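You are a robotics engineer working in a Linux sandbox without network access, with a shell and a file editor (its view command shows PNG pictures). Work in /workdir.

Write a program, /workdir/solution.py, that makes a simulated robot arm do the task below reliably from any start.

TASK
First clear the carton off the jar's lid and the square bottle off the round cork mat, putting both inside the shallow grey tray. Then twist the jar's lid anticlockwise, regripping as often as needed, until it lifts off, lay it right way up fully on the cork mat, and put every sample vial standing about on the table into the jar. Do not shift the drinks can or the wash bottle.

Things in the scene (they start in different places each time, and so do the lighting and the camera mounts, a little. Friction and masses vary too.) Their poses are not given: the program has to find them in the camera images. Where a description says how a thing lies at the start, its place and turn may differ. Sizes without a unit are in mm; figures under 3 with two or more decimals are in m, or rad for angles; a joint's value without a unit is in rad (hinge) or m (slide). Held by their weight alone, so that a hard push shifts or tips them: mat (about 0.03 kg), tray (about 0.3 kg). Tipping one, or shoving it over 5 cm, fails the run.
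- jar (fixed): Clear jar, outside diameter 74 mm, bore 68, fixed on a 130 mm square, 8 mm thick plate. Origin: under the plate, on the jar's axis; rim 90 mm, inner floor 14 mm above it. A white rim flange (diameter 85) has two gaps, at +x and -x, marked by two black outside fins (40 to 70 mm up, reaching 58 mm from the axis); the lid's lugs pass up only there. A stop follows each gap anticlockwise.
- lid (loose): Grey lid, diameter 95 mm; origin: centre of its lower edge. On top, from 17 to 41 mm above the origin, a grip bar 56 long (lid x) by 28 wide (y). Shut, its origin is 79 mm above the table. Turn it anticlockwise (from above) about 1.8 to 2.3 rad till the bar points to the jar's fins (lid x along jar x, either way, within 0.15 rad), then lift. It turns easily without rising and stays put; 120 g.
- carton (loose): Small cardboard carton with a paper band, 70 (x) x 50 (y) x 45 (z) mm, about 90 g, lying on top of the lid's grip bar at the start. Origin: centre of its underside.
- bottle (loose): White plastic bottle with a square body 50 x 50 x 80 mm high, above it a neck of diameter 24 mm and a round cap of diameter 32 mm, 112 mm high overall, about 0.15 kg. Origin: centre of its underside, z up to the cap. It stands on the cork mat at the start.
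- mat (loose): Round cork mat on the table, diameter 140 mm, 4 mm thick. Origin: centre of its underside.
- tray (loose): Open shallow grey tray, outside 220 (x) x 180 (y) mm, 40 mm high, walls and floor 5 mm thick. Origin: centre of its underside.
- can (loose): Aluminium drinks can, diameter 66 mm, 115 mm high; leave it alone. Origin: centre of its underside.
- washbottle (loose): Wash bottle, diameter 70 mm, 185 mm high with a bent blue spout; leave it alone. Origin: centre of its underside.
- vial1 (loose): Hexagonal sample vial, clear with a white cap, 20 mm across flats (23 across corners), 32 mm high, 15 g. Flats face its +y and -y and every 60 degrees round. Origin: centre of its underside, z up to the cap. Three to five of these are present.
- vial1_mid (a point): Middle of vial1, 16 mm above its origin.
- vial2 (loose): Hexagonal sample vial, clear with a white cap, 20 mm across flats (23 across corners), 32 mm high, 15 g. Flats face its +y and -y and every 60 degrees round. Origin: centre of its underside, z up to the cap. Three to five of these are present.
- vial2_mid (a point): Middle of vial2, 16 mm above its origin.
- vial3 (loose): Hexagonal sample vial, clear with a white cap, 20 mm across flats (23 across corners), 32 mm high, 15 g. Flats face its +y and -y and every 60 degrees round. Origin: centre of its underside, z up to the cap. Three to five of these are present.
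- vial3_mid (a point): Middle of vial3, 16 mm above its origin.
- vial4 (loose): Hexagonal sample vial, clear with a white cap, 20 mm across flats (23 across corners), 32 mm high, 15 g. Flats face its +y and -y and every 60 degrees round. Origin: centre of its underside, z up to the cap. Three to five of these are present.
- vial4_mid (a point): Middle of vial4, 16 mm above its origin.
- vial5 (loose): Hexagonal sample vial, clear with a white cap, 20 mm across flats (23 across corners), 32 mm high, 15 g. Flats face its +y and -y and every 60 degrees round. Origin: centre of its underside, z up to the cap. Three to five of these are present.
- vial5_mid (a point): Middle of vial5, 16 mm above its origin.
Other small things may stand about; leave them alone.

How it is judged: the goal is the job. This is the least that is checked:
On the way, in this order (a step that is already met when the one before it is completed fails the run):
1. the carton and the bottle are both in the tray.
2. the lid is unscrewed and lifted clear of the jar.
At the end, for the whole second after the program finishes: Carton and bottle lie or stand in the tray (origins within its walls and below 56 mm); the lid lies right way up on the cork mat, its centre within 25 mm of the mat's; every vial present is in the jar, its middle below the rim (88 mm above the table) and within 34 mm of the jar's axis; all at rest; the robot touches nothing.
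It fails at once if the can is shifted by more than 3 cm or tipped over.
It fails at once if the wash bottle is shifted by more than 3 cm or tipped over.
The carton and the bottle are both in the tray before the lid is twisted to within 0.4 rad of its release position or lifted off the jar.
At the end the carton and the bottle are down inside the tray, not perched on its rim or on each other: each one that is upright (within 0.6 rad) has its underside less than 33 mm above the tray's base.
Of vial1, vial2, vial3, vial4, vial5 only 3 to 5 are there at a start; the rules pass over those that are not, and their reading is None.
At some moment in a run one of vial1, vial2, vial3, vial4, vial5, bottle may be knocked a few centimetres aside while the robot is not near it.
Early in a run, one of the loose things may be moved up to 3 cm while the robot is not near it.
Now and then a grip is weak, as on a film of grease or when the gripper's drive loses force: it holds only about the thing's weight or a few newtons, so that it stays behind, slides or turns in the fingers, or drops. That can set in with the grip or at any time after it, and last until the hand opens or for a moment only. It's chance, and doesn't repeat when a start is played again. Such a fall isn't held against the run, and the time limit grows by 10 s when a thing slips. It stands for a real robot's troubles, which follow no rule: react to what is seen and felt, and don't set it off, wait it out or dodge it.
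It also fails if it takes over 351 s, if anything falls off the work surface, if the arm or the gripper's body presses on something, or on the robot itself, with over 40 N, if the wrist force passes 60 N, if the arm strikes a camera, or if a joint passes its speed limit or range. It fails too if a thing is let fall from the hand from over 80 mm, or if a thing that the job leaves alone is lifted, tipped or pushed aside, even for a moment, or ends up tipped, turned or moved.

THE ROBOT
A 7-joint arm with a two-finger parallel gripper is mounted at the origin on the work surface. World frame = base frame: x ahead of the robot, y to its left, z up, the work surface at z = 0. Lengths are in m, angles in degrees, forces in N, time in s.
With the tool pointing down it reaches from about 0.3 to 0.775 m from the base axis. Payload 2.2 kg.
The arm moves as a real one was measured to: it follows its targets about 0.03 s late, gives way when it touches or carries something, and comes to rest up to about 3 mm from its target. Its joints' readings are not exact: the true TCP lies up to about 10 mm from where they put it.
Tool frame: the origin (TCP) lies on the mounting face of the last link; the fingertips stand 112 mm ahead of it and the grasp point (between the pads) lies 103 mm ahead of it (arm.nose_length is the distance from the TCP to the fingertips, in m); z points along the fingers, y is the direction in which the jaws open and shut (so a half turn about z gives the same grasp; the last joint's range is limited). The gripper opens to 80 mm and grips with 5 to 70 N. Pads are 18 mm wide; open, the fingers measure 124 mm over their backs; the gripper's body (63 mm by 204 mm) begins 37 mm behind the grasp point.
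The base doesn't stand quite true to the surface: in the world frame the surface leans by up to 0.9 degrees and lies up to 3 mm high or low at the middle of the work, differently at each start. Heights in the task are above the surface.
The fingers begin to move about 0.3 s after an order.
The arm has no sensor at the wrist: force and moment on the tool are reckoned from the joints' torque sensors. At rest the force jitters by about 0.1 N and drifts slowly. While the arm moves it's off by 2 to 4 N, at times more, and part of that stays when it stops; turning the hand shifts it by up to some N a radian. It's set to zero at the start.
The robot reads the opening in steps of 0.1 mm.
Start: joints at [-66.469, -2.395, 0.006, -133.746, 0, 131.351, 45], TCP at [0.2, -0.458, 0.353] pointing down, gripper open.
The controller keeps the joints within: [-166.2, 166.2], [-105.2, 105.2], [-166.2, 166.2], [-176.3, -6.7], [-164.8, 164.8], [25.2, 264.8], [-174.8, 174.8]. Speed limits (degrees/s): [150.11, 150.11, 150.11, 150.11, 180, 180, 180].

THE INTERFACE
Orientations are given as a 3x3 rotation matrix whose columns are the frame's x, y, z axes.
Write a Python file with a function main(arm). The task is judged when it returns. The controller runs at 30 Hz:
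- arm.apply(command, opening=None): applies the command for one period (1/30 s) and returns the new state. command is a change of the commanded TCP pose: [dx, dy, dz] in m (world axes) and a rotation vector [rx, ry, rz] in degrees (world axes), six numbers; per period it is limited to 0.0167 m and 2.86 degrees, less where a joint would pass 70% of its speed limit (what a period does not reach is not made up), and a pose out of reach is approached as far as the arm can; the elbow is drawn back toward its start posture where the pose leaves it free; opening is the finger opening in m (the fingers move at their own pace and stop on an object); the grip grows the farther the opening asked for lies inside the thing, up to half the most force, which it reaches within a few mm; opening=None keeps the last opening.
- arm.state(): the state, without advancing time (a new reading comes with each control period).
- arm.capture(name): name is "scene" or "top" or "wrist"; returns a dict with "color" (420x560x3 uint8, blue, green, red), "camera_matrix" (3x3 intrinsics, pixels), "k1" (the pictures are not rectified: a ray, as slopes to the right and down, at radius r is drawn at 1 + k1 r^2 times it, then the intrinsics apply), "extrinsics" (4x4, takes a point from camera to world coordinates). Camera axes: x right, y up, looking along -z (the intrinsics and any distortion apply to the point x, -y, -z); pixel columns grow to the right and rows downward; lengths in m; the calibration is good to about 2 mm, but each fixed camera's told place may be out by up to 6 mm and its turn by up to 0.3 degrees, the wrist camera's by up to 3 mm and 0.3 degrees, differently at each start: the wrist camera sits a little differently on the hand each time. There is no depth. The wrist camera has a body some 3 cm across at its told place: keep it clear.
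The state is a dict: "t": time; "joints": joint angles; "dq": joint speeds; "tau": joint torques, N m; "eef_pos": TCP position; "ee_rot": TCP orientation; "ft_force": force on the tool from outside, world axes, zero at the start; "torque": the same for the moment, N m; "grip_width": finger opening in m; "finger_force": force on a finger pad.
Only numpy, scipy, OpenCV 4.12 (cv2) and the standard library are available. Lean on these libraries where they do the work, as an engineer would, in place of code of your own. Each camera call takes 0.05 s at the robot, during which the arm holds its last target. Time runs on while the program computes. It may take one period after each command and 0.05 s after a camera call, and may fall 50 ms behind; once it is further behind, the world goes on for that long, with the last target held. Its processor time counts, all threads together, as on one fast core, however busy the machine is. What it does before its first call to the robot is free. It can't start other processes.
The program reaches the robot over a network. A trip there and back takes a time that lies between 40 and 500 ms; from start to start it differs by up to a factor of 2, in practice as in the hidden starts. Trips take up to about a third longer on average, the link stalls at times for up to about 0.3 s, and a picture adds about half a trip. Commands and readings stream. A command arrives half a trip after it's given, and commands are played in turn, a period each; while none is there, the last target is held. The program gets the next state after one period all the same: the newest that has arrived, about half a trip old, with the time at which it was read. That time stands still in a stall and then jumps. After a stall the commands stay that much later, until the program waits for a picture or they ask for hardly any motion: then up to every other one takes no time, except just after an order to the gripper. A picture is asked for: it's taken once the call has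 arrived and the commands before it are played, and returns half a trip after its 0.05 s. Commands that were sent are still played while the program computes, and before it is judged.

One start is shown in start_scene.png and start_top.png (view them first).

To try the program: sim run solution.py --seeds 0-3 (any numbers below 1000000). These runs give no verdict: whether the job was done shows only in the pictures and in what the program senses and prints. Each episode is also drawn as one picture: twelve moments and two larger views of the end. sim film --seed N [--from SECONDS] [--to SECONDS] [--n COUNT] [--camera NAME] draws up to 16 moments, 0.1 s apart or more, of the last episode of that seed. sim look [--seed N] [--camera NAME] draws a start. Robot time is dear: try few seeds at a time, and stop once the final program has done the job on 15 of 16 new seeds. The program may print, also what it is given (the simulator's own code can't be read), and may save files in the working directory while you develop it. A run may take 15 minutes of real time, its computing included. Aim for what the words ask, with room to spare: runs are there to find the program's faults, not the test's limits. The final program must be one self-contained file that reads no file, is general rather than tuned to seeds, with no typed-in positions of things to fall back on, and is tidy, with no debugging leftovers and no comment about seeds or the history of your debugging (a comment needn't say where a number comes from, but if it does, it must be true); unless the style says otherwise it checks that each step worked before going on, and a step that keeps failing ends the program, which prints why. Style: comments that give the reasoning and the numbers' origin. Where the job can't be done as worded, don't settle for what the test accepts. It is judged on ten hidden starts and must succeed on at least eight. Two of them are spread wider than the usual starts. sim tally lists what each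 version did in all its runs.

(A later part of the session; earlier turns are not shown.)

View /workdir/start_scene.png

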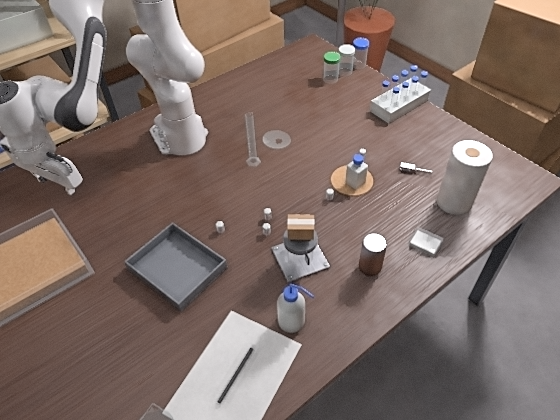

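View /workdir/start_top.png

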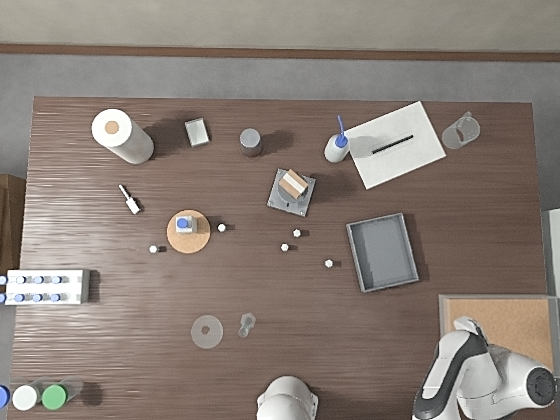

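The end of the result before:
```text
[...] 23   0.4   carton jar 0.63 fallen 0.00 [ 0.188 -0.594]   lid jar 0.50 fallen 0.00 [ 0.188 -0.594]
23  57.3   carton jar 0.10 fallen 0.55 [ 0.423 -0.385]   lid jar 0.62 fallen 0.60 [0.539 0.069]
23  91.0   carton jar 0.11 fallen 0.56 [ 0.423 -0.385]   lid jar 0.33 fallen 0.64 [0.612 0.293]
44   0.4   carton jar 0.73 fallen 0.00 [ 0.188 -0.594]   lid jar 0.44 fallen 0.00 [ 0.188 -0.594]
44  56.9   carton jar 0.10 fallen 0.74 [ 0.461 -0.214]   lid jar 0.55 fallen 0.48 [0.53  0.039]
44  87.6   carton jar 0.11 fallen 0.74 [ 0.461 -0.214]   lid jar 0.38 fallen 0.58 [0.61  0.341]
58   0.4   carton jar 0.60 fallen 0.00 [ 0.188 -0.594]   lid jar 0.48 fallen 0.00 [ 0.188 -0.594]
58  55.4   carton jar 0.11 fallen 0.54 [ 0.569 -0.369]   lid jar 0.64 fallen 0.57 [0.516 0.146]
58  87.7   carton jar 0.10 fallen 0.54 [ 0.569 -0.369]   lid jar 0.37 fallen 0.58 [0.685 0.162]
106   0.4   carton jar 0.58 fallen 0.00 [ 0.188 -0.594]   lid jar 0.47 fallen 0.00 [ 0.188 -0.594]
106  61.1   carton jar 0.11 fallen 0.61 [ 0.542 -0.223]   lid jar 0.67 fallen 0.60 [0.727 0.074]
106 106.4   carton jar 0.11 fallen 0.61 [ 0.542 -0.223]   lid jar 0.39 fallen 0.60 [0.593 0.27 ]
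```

```bash
cd /workdir; sed -n '1,620p' solution.py
```

```bash
cd /workdir; sed -n '621,1020p' solution.py
```

```bash
cd /workdir; sed -n '1021,1500p' solution.py; awk 'length>120' solution.py
```

```text
"""Clear the jar, open it, and put the sample vials into it.

The top camera says roughly where everything is. Before each grip the wrist camera looks from two
places and the thing's known shape is fitted to the edges in both pictures. That result is in the
arm's own frame, so the joints' error (up to 10 mm) drops out. Hand poses are chosen by their
clearance from a simple model of the scene, every approach stops on force, and every step is
checked by eye or by feel and tried again when it has not worked.

Lengths are in m, angles in rad and forces in N. Sizes are the task's unless a comment says otherwise.
"""
from dataclasses import dataclass, replace
from itertools import product

import cv2
import numpy as np
from scipy.ndimage import map_coordinates
from scipy.optimize import least_squares
from scipy.spatial import KDTree
from scipy.spatial.transform import Rotation

UP = np.array([0.0, 0.0, 1.0])


class Failure(Exception):
    """The job cannot go on; the message says why."""


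class Setback(Exception):
    """A step has not worked, but the hand may safely open and the step be tried again."""


# ---------------------------------------------------------------------------- geometry

def turn(axis, angle):
    return Rotation.from_euler(axis, angle).as_matrix()


def heading(vector):
    return np.arctan2(vector[1], vector[0])


def along(angle):
    return np.array([np.cos(angle), np.sin(angle), 0.0])


def apart(a, b):
    """Distance as seen from above."""
    return np.hypot(a[0] - b[0], a[1] - b[1])


def at_height(point, z):
    return np.array([point[0], point[1], z])


def wrap(angle, period):
    return (angle + period / 2) % period - period / 2


@dataclass
class Pose:
    p: np.ndarray
    R: np.ndarray

    def __call__(self, points):
        return np.asarray(points) @ self.R.T + self.p

    def local(self, points):
        return (np.asarray(points) - self.p) @ self.R

    @property
    def yaw(self):
        return heading(self.R[:, 0])


def box(x, y, z0, z1):
    return np.array(list(product((-x / 2, x / 2), (-y / 2, y / 2), sorted({z0, z1}))))


def prism(diameter, z0, z1, sides=24):
    return np.array([along(2 * np.pi * i / sides) * diameter / 2 + z * UP
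                     for i in range(sides) for z in sorted({z0, z1})])


# ---------------------------------------------------------------------------- colours
# Each gives 0 to 1 for a CIELAB picture. Measured in 60 top pictures: b - a is 1 to 4 for the
# wood and 9 to 16 for cork and cardboard; a + b/2 is 9 to 15 for the wood and about 0 for greys.

def ramp(value, low, high):
    return np.clip((value - low) / (high - low), 0, 1)


def tan(lab):
    return ramp(lab[..., 2] - lab[..., 1], 4, 9) * ramp(lab[..., 2], 9, 14)


def blue(lab):
    return ramp(-lab[..., 2], 10, 22)


def grey(lab):
    return ramp(np.abs(lab[..., 1] + 0.5 * lab[..., 2]), 10, 5)


def white(lab):
    return grey(lab) * ramp(lab[..., 0], 40, 65)


def pink(lab):
    """The sample in a vial has a of 10 to 13. So has the wood, but this is to tell it from grey things."""
    return ramp(lab[..., 1], 3, 7)


# ---------------------------------------------------------------------------- shapes

@dataclass
class Shape:
    parts: list             # convex sets of corners, whose outlines show as edges
    swatches: list          # (colour, points that show it)
    tilt: float = 0.01      # how far from level it is expected to rest


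def resting(tip, lift, period, count):
    """Ways to rest on a surface: tipped by `tip`, origin `lift` above it, at `count` yaws."""
    return [Pose(lift * UP, turn("z", period * i / count) @ tip) for i in range(count)]


def perched(rests):
    """The same rests with one side raised on something, such as the tray's rim or a vial."""
    tips = [Rotation.from_rotvec(0.4 * along(k * np.pi / 3)).as_matrix() for k in range(6)]
    return [Pose(rest.p + 0.015 * UP, tip @ rest.R) for rest in rests[::2] for tip in tips]


LEVEL = np.eye(3)
ON_END = turn("y", np.pi / 2)
ON_SIDE = turn("x", np.pi / 2)

TRAY = Shape([box(.220, .180, .040, .040), box(.210, .170, .040, .040)], [(grey, prism(.150, .040, .040, 12))])
PLATE = Shape([box(.130, .130, 0, .008)], [(grey, box(.105, .105, .008, .008))])
MAT = Shape([prism(.140, .004, .004, 36)], [(tan, prism(.120, .004, .004, 12))])
CAN = Shape([prism(.066, .115, .115)], [(grey, prism(.040, .115, .115, 6))])
LID = Shape([prism(.095, .017, .017, 36), box(.056, .028, .041, .041)], [(grey, prism(.075, .017, .017, 12))], 0.04)
# The cap is 18 mm high in the pictures. Round as it is, it alone places an upright bottle.
CAP = Shape([prism(.032, .094, .112)], [(blue, prism(.018, .103, .103, 6))], 0.002)
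BOTTLE = Shape([box(.050, .050, 0, .080), *CAP.parts], CAP.swatches, 0.08)
# The carton's and the vials' origins are put at their middles, as they may lie any way up.
CARTON_SIZE = np.array([.070, .050, .045])
CARTON = Shape([box(.070, .050, -.0225, .0225)], [(tan, box(.050, .036, -.016, .016))], 0.08)
VIAL_BODY = prism(.023, -.016, .016, 6)
VIAL = Shape([VIAL_BODY, prism(.023, .016, .016, 6)], [(white, prism(.012, .016, .016, 6))])
# A fallen vial shows its sample, 2 to 11 mm below the middle in the pictures. Without that, a
# lying one's outline is a plain oblong like a fin's or the carton's band's.
SAMPLE = (pink, prism(.004, -.009, -.005, 3))
LYING_VIAL = Shape([VIAL_BODY], [(grey, prism(.008, .012, .012, 4)), SAMPLE])
UPTURNED_VIAL = Shape([VIAL_BODY], [(grey, prism(.018, .010, .010, 6)), SAMPLE])

ROUND = resting(LEVEL, 0, 0, 1)
TRAY_RESTS = resting(LEVEL, 0, np.pi, 60)
PLATE_RESTS = resting(LEVEL, 0, np.pi / 2, 24)
LID_RESTS = resting(LEVEL, 0, np.pi, 36)
CARTON_FACES = [resting(tip, lift, np.pi, 24) for tip, lift in ((LEVEL, .0225), (ON_SIDE, .025), (ON_END, .035))]
CARTON_RESTS = sum(CARTON_FACES, [])
BOTTLE_LYING = resting(ON_END, .025, 2 * np.pi, 60)
VIAL_WAYS = [(VIAL, resting(LEVEL, .016, np.pi / 3, 6)), (LYING_VIAL, resting(ON_SIDE, .010, 2 * np.pi, 36)),
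             (UPTURNED_VIAL, resting(turn("x", np.pi), .016, np.pi / 3, 6))]


# ---------------------------------------------------------------------------- vision

class View:
    """One picture with its camera. `shift` corrects the camera's told place, in its own axes."""

    def __init__(self, shot, shift=np.zeros(3)):
        self.lab = cv2.cvtColor(shot["color"].astype(np.float32) / 255, cv2.COLOR_BGR2Lab)
        matrix, extrinsics = np.asarray(shot["camera_matrix"]), np.asarray(shot["extrinsics"])
        self.focal, self.middle, self.k1 = matrix.diagonal()[:2], matrix[:2, 2], shot["k1"]
        self.R = extrinsics[:3, :3] * [1, -1, -1]       # columns: right, down, ahead
        self.eye = extrinsics[:3, 3] + self.R @ shift

    def project(self, points):
        seen = (points - self.eye) @ self.R
        # The clip keeps rays far outside the picture from being bent back into it.
        slope = np.clip(seen[..., :2] / np.maximum(seen[..., 2:], 1e-3), -1.3, 1.3)
        return slope * (1 + self.k1 * (slope ** 2).sum(-1, keepdims=True)) * self.focal + self.middle

    def cast(self, points, z):
        """Where the rays through `points` meet the level plane at `z`."""
        ray = points - self.eye
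        return self.eye + ray * (z - self.eye[2]) / ray[..., 2:]

    def plan(self, centre, half, cell):
        """The picture redrawn on the level plane through `centre`, and each pixel's point."""
        nx, ny = np.ceil(np.broadcast_to(half, 2) / cell).astype(int)
        points = centre + cell * np.moveaxis(np.mgrid[-nx:nx + 1, -ny:ny + 1, 0:1], 0, -1)[:, :, 0]
        pixels = self.project(points).astype(np.float32)
        return cv2.remap(self.lab, pixels, None, cv2.INTER_LINEAR, borderMode=cv2.BORDER_REPLICATE), points

    def sample(self, pixels):
        return cv2.remap(self.lab, pixels.astype(np.float32), None, cv2.INTER_CUBIC,
                         borderMode=cv2.BORDER_REPLICATE)

    def shows(self, pixels, margin):
        size = np.array(self.lab.shape[1::-1])
        return ((pixels > margin) & (pixels < size - 1 - margin)).all(-1)


def outline(view, shape, pose, count):
    """About `count` evenly spread points on the outline, and the edges' directions, in the shape's frame."""
    starts, ends = [], []
    for part in shape.parts:
        hull = cv2.convexHull(view.project(pose(part)).astype(np.float32), returnPoints=False).ravel()
        starts.append(part[hull])
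        ends.append(part[np.roll(hull, -1)])
    starts, ends = np.vstack(starts), np.vstack(ends)
    lengths = np.linalg.norm(view.project(pose(ends)) - view.project(pose(starts)), axis=1)
    marks = np.r_[0, np.cumsum(lengths)]
    place = np.interp((np.arange(count) + 0.5) / count * marks[-1], marks, np.arange(len(marks)))
    edge, share = place.astype(int), place[:, None] % 1
    step = (ends - starts)[edge]
    return starts[edge] + share * step, step / np.linalg.norm(step, axis=1, keepdims=True)


def search(view, shape, rests, base, reach, cell, allowed=None):
    """Best match of a shape resting within `reach` of the surface point `base`: (score 0..1, pose).

    The score is the share of the outline that lies on an edge running the right way, times the
    share of each swatch that has the right colour. `allowed` maps places to a mask.
    """
    bins = 12
    poses = [Pose(base + rest.p, rest.R) for rest in rests]
    z = np.mean([pose(np.vstack(shape.parts))[:, 2].max() for pose in poses])
    centre = at_height(base, z)

    def cells_of(points):
        return np.rint((view.cast(points, z) - centre)[:, :2] / cell).astype(int)

    traces = []
    for pose in poses:
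        points, directions = outline(view, shape, pose, 64)
        ahead = view.cast(pose(points + 1e-3 * directions), z) - view.cast(pose(points), z)
        traces.append((cells_of(pose(points)), np.rint(heading(ahead.T) / np.pi * bins).astype(int) % bins,
                       [cells_of(pose(swatch)) for _, swatch in shape.swatches]))
    rim = max(np.abs(np.vstack([cells, *swatches])).max() for cells, _, swatches in traces)
    nx, ny = np.ceil(np.broadcast_to(reach, 2) / cell).astype(int)
    lab, ground = view.plan(centre, (np.array([nx, ny]) + rim + 0.5) * cell, cell)
    shown = view.shows(view.project(ground), 1)
    lab = cv2.GaussianBlur(lab, (0, 0), 0.8)
    gx, gy = cv2.Sobel(lab, -1, 0, 1, scale=1 / 8), cv2.Sobel(lab, -1, 1, 0, scale=1 / 8)
    xx, xy, yy = (gx * gx).sum(-1), (gx * gy).sum(-1), (gy * gy).sum(-1)
    edges = []
    for angle in np.arange(bins) * np.pi / bins:
        c, s = float(np.cos(angle)), float(np.sin(angle))
        across = np.sqrt(np.abs(s * s * xx - 2 * s * c * xy + c * c * yy))
        lengthwise = np.sqrt(np.abs(c * c * xx + 2 * s * c * xy + s * s * yy))
        # Saturating, so that a complete faint outline beats a part of a strong one.
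        strength = np.maximum(across - 1.5 * lengthwise, 0)
        edges.append(shown * strength / (strength + 1.5))
    colours = [colour(lab) for colour, _ in shape.swatches]

    def window(image, i, j):
        return image[rim + 1 + i:rim + 2 + i + 2 * nx, rim + 1 + j:rim + 2 + j + 2 * ny]

    shifts = cell * np.moveaxis(np.mgrid[-nx:nx + 1, -ny:ny + 1, 0:1], 0, -1)[:, :, 0]
    mask = 1 if allowed is None else allowed(base + shifts)
    best = (-1.0, None)
    for pose, (cells, kinds, swatches) in zip(poses, traces):
        score = mask * sum(window(edges[kind], *ij) for ij, kind in zip(cells, kinds)) / len(cells)
        for colour, swatch in zip(colours, swatches):
            score *= 0.2 + 0.8 * sum(window(colour, *ij) for ij in swatch) / len(swatch)
        peak = np.unravel_index(score.argmax(), score.shape)
        if score[peak] > best[0]:
            best = (float(score[peak]), Pose(pose.p + shifts[peak], pose.R))
    return best


def find(view, shape, rests, base, reach, cell, allowed=None):
    """A wide search, then a narrow one with the perspective that holds at the place found."""
    _, pose = search(view, shape, rests, base, reach, 1.5 * cell, allowed)
    return search(view, shape, rests, at_height(pose.p, base[2]), 6 * cell, cell, allowed)


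def match_edges(view, shape, pose, span, hidden):
    """For points on the outline, the nearest clear edge within `span` pixels across it."""
    points, directions = outline(view, shape, pose, 96)
    pixels = view.project(pose(points))
    keep = view.shows(pixels, span + 2)
    if hidden:
        keep &= ~hidden(view, pose(points))
    points, pixels = points[keep], pixels[keep]
    if not keep.any():
        return points, pixels, pixels, np.zeros(0)
    tangent = view.project(pose(points + 1e-3 * directions[keep])) - pixels
    tangent /= np.linalg.norm(tangent, axis=1, keepdims=True)
    normal = tangent[:, ::-1] * [1, -1]
    offsets = np.arange(-span - 1, span + 1.1, 0.25)
    profile = sum(view.sample((pixels + slide * tangent)[:, None] + offsets[:, None] * normal[:, None])
                  for slide in (-1.5, 0, 1.5)) / 3
    contrast = np.linalg.norm(profile[:, 8:] - profile[:, :-8], axis=-1)
    offsets = offsets[4:-4]
    peak = (np.sqrt(contrast) * np.exp(-0.5 * (offsets / span) ** 2)).argmax(1)
    contrast = contrast[np.arange(len(peak)), peak]
    return points, pixels + offsets[peak, None] * normal, normal, contrast / (contrast + 4)


def refine(views, shape, pose, hidden=None, calibrate=False):
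    """Fit a pose to the edges in all `views`: (quality, pose, camera shift).

    The quality is the share of the outline found in the worst view, so that a thing which has
    moved between two pictures does not pass.

    `spread` says how far each unknown is expected to lie from its first guess. One of them is how
    many pixels the outline is swollen by glare, which would otherwise be taken for nearness. With
    `calibrate`, a shift of the camera on its mount, common to all views, is fitted as well.
    """
    spread = np.array([.05, .05, .006, shape.tilt, shape.tilt, 1, 0.5] + [.003] * 3 * calibrate)

    def unpack(x):
        x = x * spread
        moved = Pose(pose.p + x[:3], Rotation.from_rotvec(x[3:6]).as_matrix() @ pose.R)
        return moved, x[7:] if calibrate else np.zeros(3)

    def as_seen(view, x):
        moved, shift = unpack(x)
        return Pose(moved.p - view.R @ shift, moved.R)

    def misses(x):
        return x[6] * spread[6] + np.concatenate(
            [((view.project(as_seen(view, x)(points)) - targets) * normals).sum(1)
             for view, (points, targets, normals, _) in zip(views, matches)])

    def residuals(x):
        # Cauchy's loss, so that stray edges hardly pull, but on the edges only. They are weighted
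        # down as well, because neighbouring points err alike.
        miss = misses(x) * 4 / span
        return np.r_[0.5 * weights * np.sign(miss) * np.sqrt(np.log1p(miss ** 2)), x]

    x = np.zeros(len(spread))
    for span in (9, 6, 4, 2.5, 2.5):
        matches = [match_edges(view, shape, as_seen(view, x), span, hidden) for view in views]
        weights = np.concatenate([match[3] for match in matches])
        if min(len(match[3]) for match in matches) < 15:
            return 0.0, pose, np.zeros(3)
        x = least_squares(residuals, x, max_nfev=8).x
    found = np.split(weights * (np.abs(misses(x)) < 1.2), np.cumsum([len(match[3]) for match in matches])[:-1])
    return float(min(map(np.mean, found))), *unpack(x)


def bright_spots(view, centre, half):
    """Spots on the plane through `centre` that are lighter than their surroundings.

    Gives (contrast, length, point) for each; the length is that of the whole light patch.
    """
    cell = 0.002
    lab, points = view.plan(centre, half, cell)
    # Taking off the redness sets white things apart from lit wood.
    light = cv2.GaussianBlur(lab[..., 0] - np.abs(lab[..., 1] + 0.5 * lab[..., 2]), (0, 0), 0.004 / cell)
    ring = np.sort([np.roll(light, np.rint(along(a)[:2] * 0.024 / cell).astype(int), (0, 1))
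                    for a in np.arange(16) * np.pi / 8], axis=0)
    # A quarter of the ring may be light: a neighbour, the jar's plate or the vial's own body.
    contrast = light - ring[-5]
    spots = []
    for i, j in np.argwhere((light == cv2.dilate(light, np.ones((11, 11)))) & (contrast > 8)):
        patch = (light > light[i, j] - 0.5 * contrast[i, j]).astype(np.uint8)
        cv2.floodFill(patch, None, (int(j), int(i)), 2)
        length = max(cv2.minAreaRect(np.argwhere(patch == 2).astype(np.int32))[1]) * cell
        spots.append((contrast[i, j], length, points[i, j]))
    return spots


def change(view, earlier):
    """A function giving, for points, how much a fixed camera's picture has changed round them."""
    difference = view.lab - earlier.lab
    difference -= np.median(difference[::4, ::4], axis=(0, 1))      # the exposure may have moved
    amount = cv2.dilate(np.linalg.norm(cv2.GaussianBlur(difference, (0, 0), 1.2), axis=-1), np.ones((3, 3)))
    return lambda points: map_coordinates(amount, np.moveaxis(view.project(points)[..., ::-1], -1, 0), order=0)


def blue_blobs(view, centre, half):
    """Cap-sized blue things on the plane through `centre`: [(middle of the thick part, all points)]."""
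    cell = 0.002
    lab, points = view.plan(centre, half, cell)
    mask = (blue(lab) > 0.3).astype(np.uint8)
    depth = cv2.distanceTransform(mask, cv2.DIST_L2, 5) * cell
    count, labels = cv2.connectedComponents(mask)
    blobs = []
    for label in range(1, count):
        inside = labels == label
        if inside.sum() * cell ** 2 > 3e-4:     # a lying cap shows 32 x 18 mm, twice this
            blobs.append((points[inside & (depth > 0.75 * depth[inside].max())].mean(0), points[inside]))
    return blobs


# ---------------------------------------------------------------------------- the hand

GRASP_DEPTH = 0.103     # TCP to grasp point
TIP = 0.009             # grasp point to fingertips
WIDEST = 0.080
TIME_LIMIT = 345        # s, a little inside the task's 351


@dataclass
class Stance:
    """A hand pose: grasp point, heading of the tool's x axis, and lean about the closing axis."""
    p: np.ndarray
    yaw: float
    lean: float = 0.0

    @property
    def pose(self):
        return Pose(self.p, turn("z", self.yaw) @ turn("x", np.pi) @ turn("y", self.lean))

    def at(self, z):
        return Stance(at_height(self.p, z), self.yaw, self.lean)

    def toward(self, goal, share, bow=0.0):
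        """Part of the way to `goal`, on an arc round the base that is drawn in by `bow` at its middle."""
        def polar(s):
            return np.array([np.hypot(*s.p[:2]), heading(s.p), s.p[2], s.yaw, s.lean])
        radius, bearing, z, yaw, lean = (1 - share) * polar(self) + share * polar(goal)
        return Stance((radius - bow * np.sin(np.pi * share)) * along(bearing) + z * UP, yaw, lean)

    @property
    def possible(self):
        # The last joint reads about 45 degrees less the yaw counted from the arm's bearing, so its
        # range of 174.8 either way allows -130 to 220; 20 are kept back for the elbow's swing.
        twist = np.degrees(self.yaw - heading(self.p))
        # A leaning hand moves the wrist, some 0.21 behind the grasp point, in or out.
        wrist = np.hypot(*self.pose([0, 0, -0.21])[:2])
        return -110 <= twist <= 200 and 0.29 <= wrist <= 0.775


def block_of(xs, ys, zs):
    return np.array(list(product(xs, ys, zs)), float)


def finger_points(opening):
    """In the wrist pictures a finger is 14 mm thick along the pad and widens above it to 23."""
    pad = block_of((-.009, 0, .009), opening / 2 + np.array([0, .007, .014]), (TIP, -.009))
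    root = block_of((-.010, .010), opening / 2 + np.array([0, .012, .023]), (-.020,))
    return np.vstack([pad, root, pad * [1, -1, 1], root * [1, -1, 1]])


# The gripper's body (underside and long faces) and the wrist above it, from the grasp point.
BODY_POINTS = np.vstack([block_of(np.linspace(-.0315, .0315, 5), np.linspace(-.102, .102, 15), (-.037,)),
                         block_of((-.0315, .0315), np.linspace(-.102, .102, 11), (-.065, -.100)),
                         prism(.110, -.210, -.130, 10)])


class Hand:
    """Smooth moves of the grasp point, moves that stop on touch, and the fingers."""

    def __init__(self, arm):
        self.arm = arm
        self.state = arm.state()
        self.stance = Stance(self.measured.p, self.measured.yaw)
        self.opening = WIDEST
        self.held_width = None
        camera = self.measured.local(np.asarray(arm.capture("wrist")["extrinsics"])[:3, 3])
        self.body = np.vstack([BODY_POINTS, camera + block_of(*[(-.017, 0, .017)] * 3)])

    @property
    def measured(self):
        rotation = np.asarray(self.state["ee_rot"])
        return Pose(self.state["eef_pos"] + GRASP_DEPTH * rotation[:, 2], rotation)

    @property
    def force(self):
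        return np.asarray(self.state["ft_force"])

    def send(self, start, end):
        """One control period, in which the target changes by what lies between two poses."""
        shift = end([0, 0, -GRASP_DEPTH]) - start([0, 0, -GRASP_DEPTH])
        swing = Rotation.from_matrix(end.R @ start.R.T).as_rotvec(degrees=True)
        self.state = self.arm.apply(np.r_[shift, swing], self.opening)
        if self.state["t"] > TIME_LIMIT:
            raise Failure("out of time")
        if self.held_width and self.state["grip_width"] < 0.5 * self.held_width:
            self.held_width = None
            raise Setback("it slipped from the fingers")

    def step(self, stance=None):
        previous, self.stance = self.stance, stance or self.stance
        self.send(previous.pose, self.stance.pose)

    def wait(self, done, seconds, readings=1):
        """Hold still until `done()` for some fresh readings in a row; they repeat while the link stalls."""
        start = last = self.state["t"]
        streak = 0
        while streak < readings and last - start < seconds:
            self.step()
            if self.state["t"] > last:
                last = self.state["t"]
                streak = streak + 1 if done() else 0
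        return streak >= readings

    @staticmethod
    def ease(seconds):
        """Shares of the way, one per period, for a half-cosine move (peak speed 1.57 times the mean)."""
        return (1 - np.cos(np.linspace(0, np.pi, int(np.ceil(30 * seconds)) + 1)[1:])) / 2

    def move(self, goal, bow=0.0):
        # Peaks of 0.3 m/s, 1.2 m/s^2 and 1.3 rad/s stay under the controller's limits per period.
        start = self.stance
        length = np.hypot(np.linalg.norm(goal.p - start.p), 2.5 * bow)
        spin = 0.7 if start.lean or goal.lean else 1.3      # a leaning hand turns by several joints, and faster
        seconds = max(1.57 * length / 0.3, np.sqrt(4.93 * length / 1.2),
                      1.57 * abs(goal.yaw - start.yaw) / spin, 1.57 * abs(goal.lean - start.lean) / 0.5)
        for share in self.ease(seconds):
            self.step(start.toward(goal, share, bow))

    def error(self):
        return (np.linalg.norm(self.measured.p - self.stance.p),
                Rotation.from_matrix(self.measured.R @ self.stance.pose.R.T).magnitude())

    def settle(self, tolerance=0.004):
        """Come to rest in free space, and make up for what the arm has fallen short by."""
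        def still():
            return np.abs(self.state["dq"]).max() < 2.0

        for _ in range(4):
            self.wait(lambda: still() and self.error()[0] < 0.004 and self.error()[1] < 0.015, 1.0, 3)
            distance, angle = self.error()
            if distance < tolerance and angle < 0.015:
                return
            start, end = self.measured, self.stance.pose
            swing = Rotation.from_matrix(end.R @ start.R.T).as_rotvec()
            path = [Pose(start.p + share * (end.p - start.p), Rotation.from_rotvec(share * swing).as_matrix() @ start.R)
                    for share in np.r_[0, self.ease(0.1 + 15 * distance + 3 * angle)]]
            for a, b in zip(path, path[1:]):
                self.send(a, b)
            self.wait(lambda: False, 0.25)
        if self.error()[0] > 0.006:
            raise Failure(f"the arm cannot get to {self.stance.p.round(3)}")

    def feel(self, z, limit=7.0):
        """Go straight up or down to `z` unless touching. Gives the distance left, or None if untouched.

        The arm gives way by about 1 mm to 4 N. The target never leads the reading by more than
        6 mm, which keeps the force near 25 N at most however late the readings are. The default
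        limit is well above the 2 to 4 N by which the force is off in motion.
        """
        sign = np.sign(z - self.stance.p[2])
        base = self.force[2]

        def touching():
            return sign * (base - self.force[2]) > limit

        stuck = 0
        while not touching() and abs(z - self.stance.p[2]) > 1e-6 and stuck < 60:
            lead = sign * (self.stance.p[2] - self.measured.p[2])
            advance = np.clip(0.006 - lead, 0, min(0.0010, abs(z - self.stance.p[2])))
            stuck = stuck + 1 if advance < 1e-4 else 0
            self.step(self.stance.at(self.stance.p[2] + sign * advance))
        if not touching():
            self.wait(lambda: touching() or abs(self.measured.p[2] - z) < 0.001, 0.6, 2)
        if not touching() and stuck < 60:
            return None
        self.move(self.stance.at(self.measured.p[2]))       # takes the load off
        return abs(self.stance.p[2] - z)

    def twist(self, angle):
        """Turn a thing about its fixed axis. Turning alone shifts the readings by up to 15 N and 1 N m."""
        start, force, torque = self.stance, self.force, self.state["torque"][2]
        for share in self.ease(0.3 + 1.57 * abs(angle) / 0.9):
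            self.step(Stance(start.p, start.yaw + share * angle))
            if np.linalg.norm(self.force - force) > 32 or abs(self.state["torque"][2] - torque) > 3:
                raise Setback("it jammed")
        self.wait(lambda: self.error()[1] < 0.015, 1.0, 3)
        if not self.firm:
            raise Setback("the grip is weak")

    @property
    def firm(self):
        return self.state["finger_force"] > 15      # a sound grip reads 35 N

    def open(self, opening):
        self.held_width = None
        self.opening = min(opening, WIDEST)
        return self.wait(lambda: abs(self.state["grip_width"] - self.opening) < 0.0015, 2.5)

    def close(self, width):
        """Grip a thing of about this width, and check that it is there and firmly held."""
        widths = [self.state["grip_width"]]

        def stopped():
            widths.append(self.state["grip_width"])
            return widths[-1] < widths[0] - 0.002 and abs(widths[-1] - widths[-2]) < 0.0003

        self.opening = 0.0
        self.wait(stopped, 2.5, 5)
        if abs(widths[-1] - width) > 0.008:
            raise Setback(f"the fingers closed to {1000 * widths[-1]:.0f} mm, not {1000 * width:.0f}")
        if not self.firm:
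            raise Setback("the grip is weak")
        self.held_width = widths[-1]


# ---------------------------------------------------------------------------- clearance

def block(centre, top, radius=0.0, size=(0, 0), yaw=0.0):
    """An obstacle standing on the table: a rectangle grown by `radius`, with its top at z = `top`."""
    return [centre[0], centre[1], yaw, size[0] / 2, size[1] / 2, radius, top]


def block_round(points):
    """The smallest block that holds these points."""
    centre, size, degrees = cv2.minAreaRect(points[:, :2].astype(np.float32) * 1000)
    return block(np.array(centre) / 1000, points[:, 2].max(), 0, np.array(size) / 1000, np.radians(degrees))


def gaps(points, blocks):
    """For each point and block: the gap seen from above (negative inside), and the height over its top."""
    x, y, yaw, half_x, half_y, radius, top = np.array(blocks).T
    dx, dy = points[:, :1] - x, points[:, 1:2] - y
    u = np.abs(dx * np.cos(yaw) + dy * np.sin(yaw)) - half_x
    v = np.abs(dy * np.cos(yaw) - dx * np.sin(yaw)) - half_y
    beside = np.hypot(np.maximum(u, 0), np.maximum(v, 0)) + np.minimum(np.maximum(u, v), 0) - radius
    return beside, points[:, 2:] - top


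def clearances(points, blocks):
```

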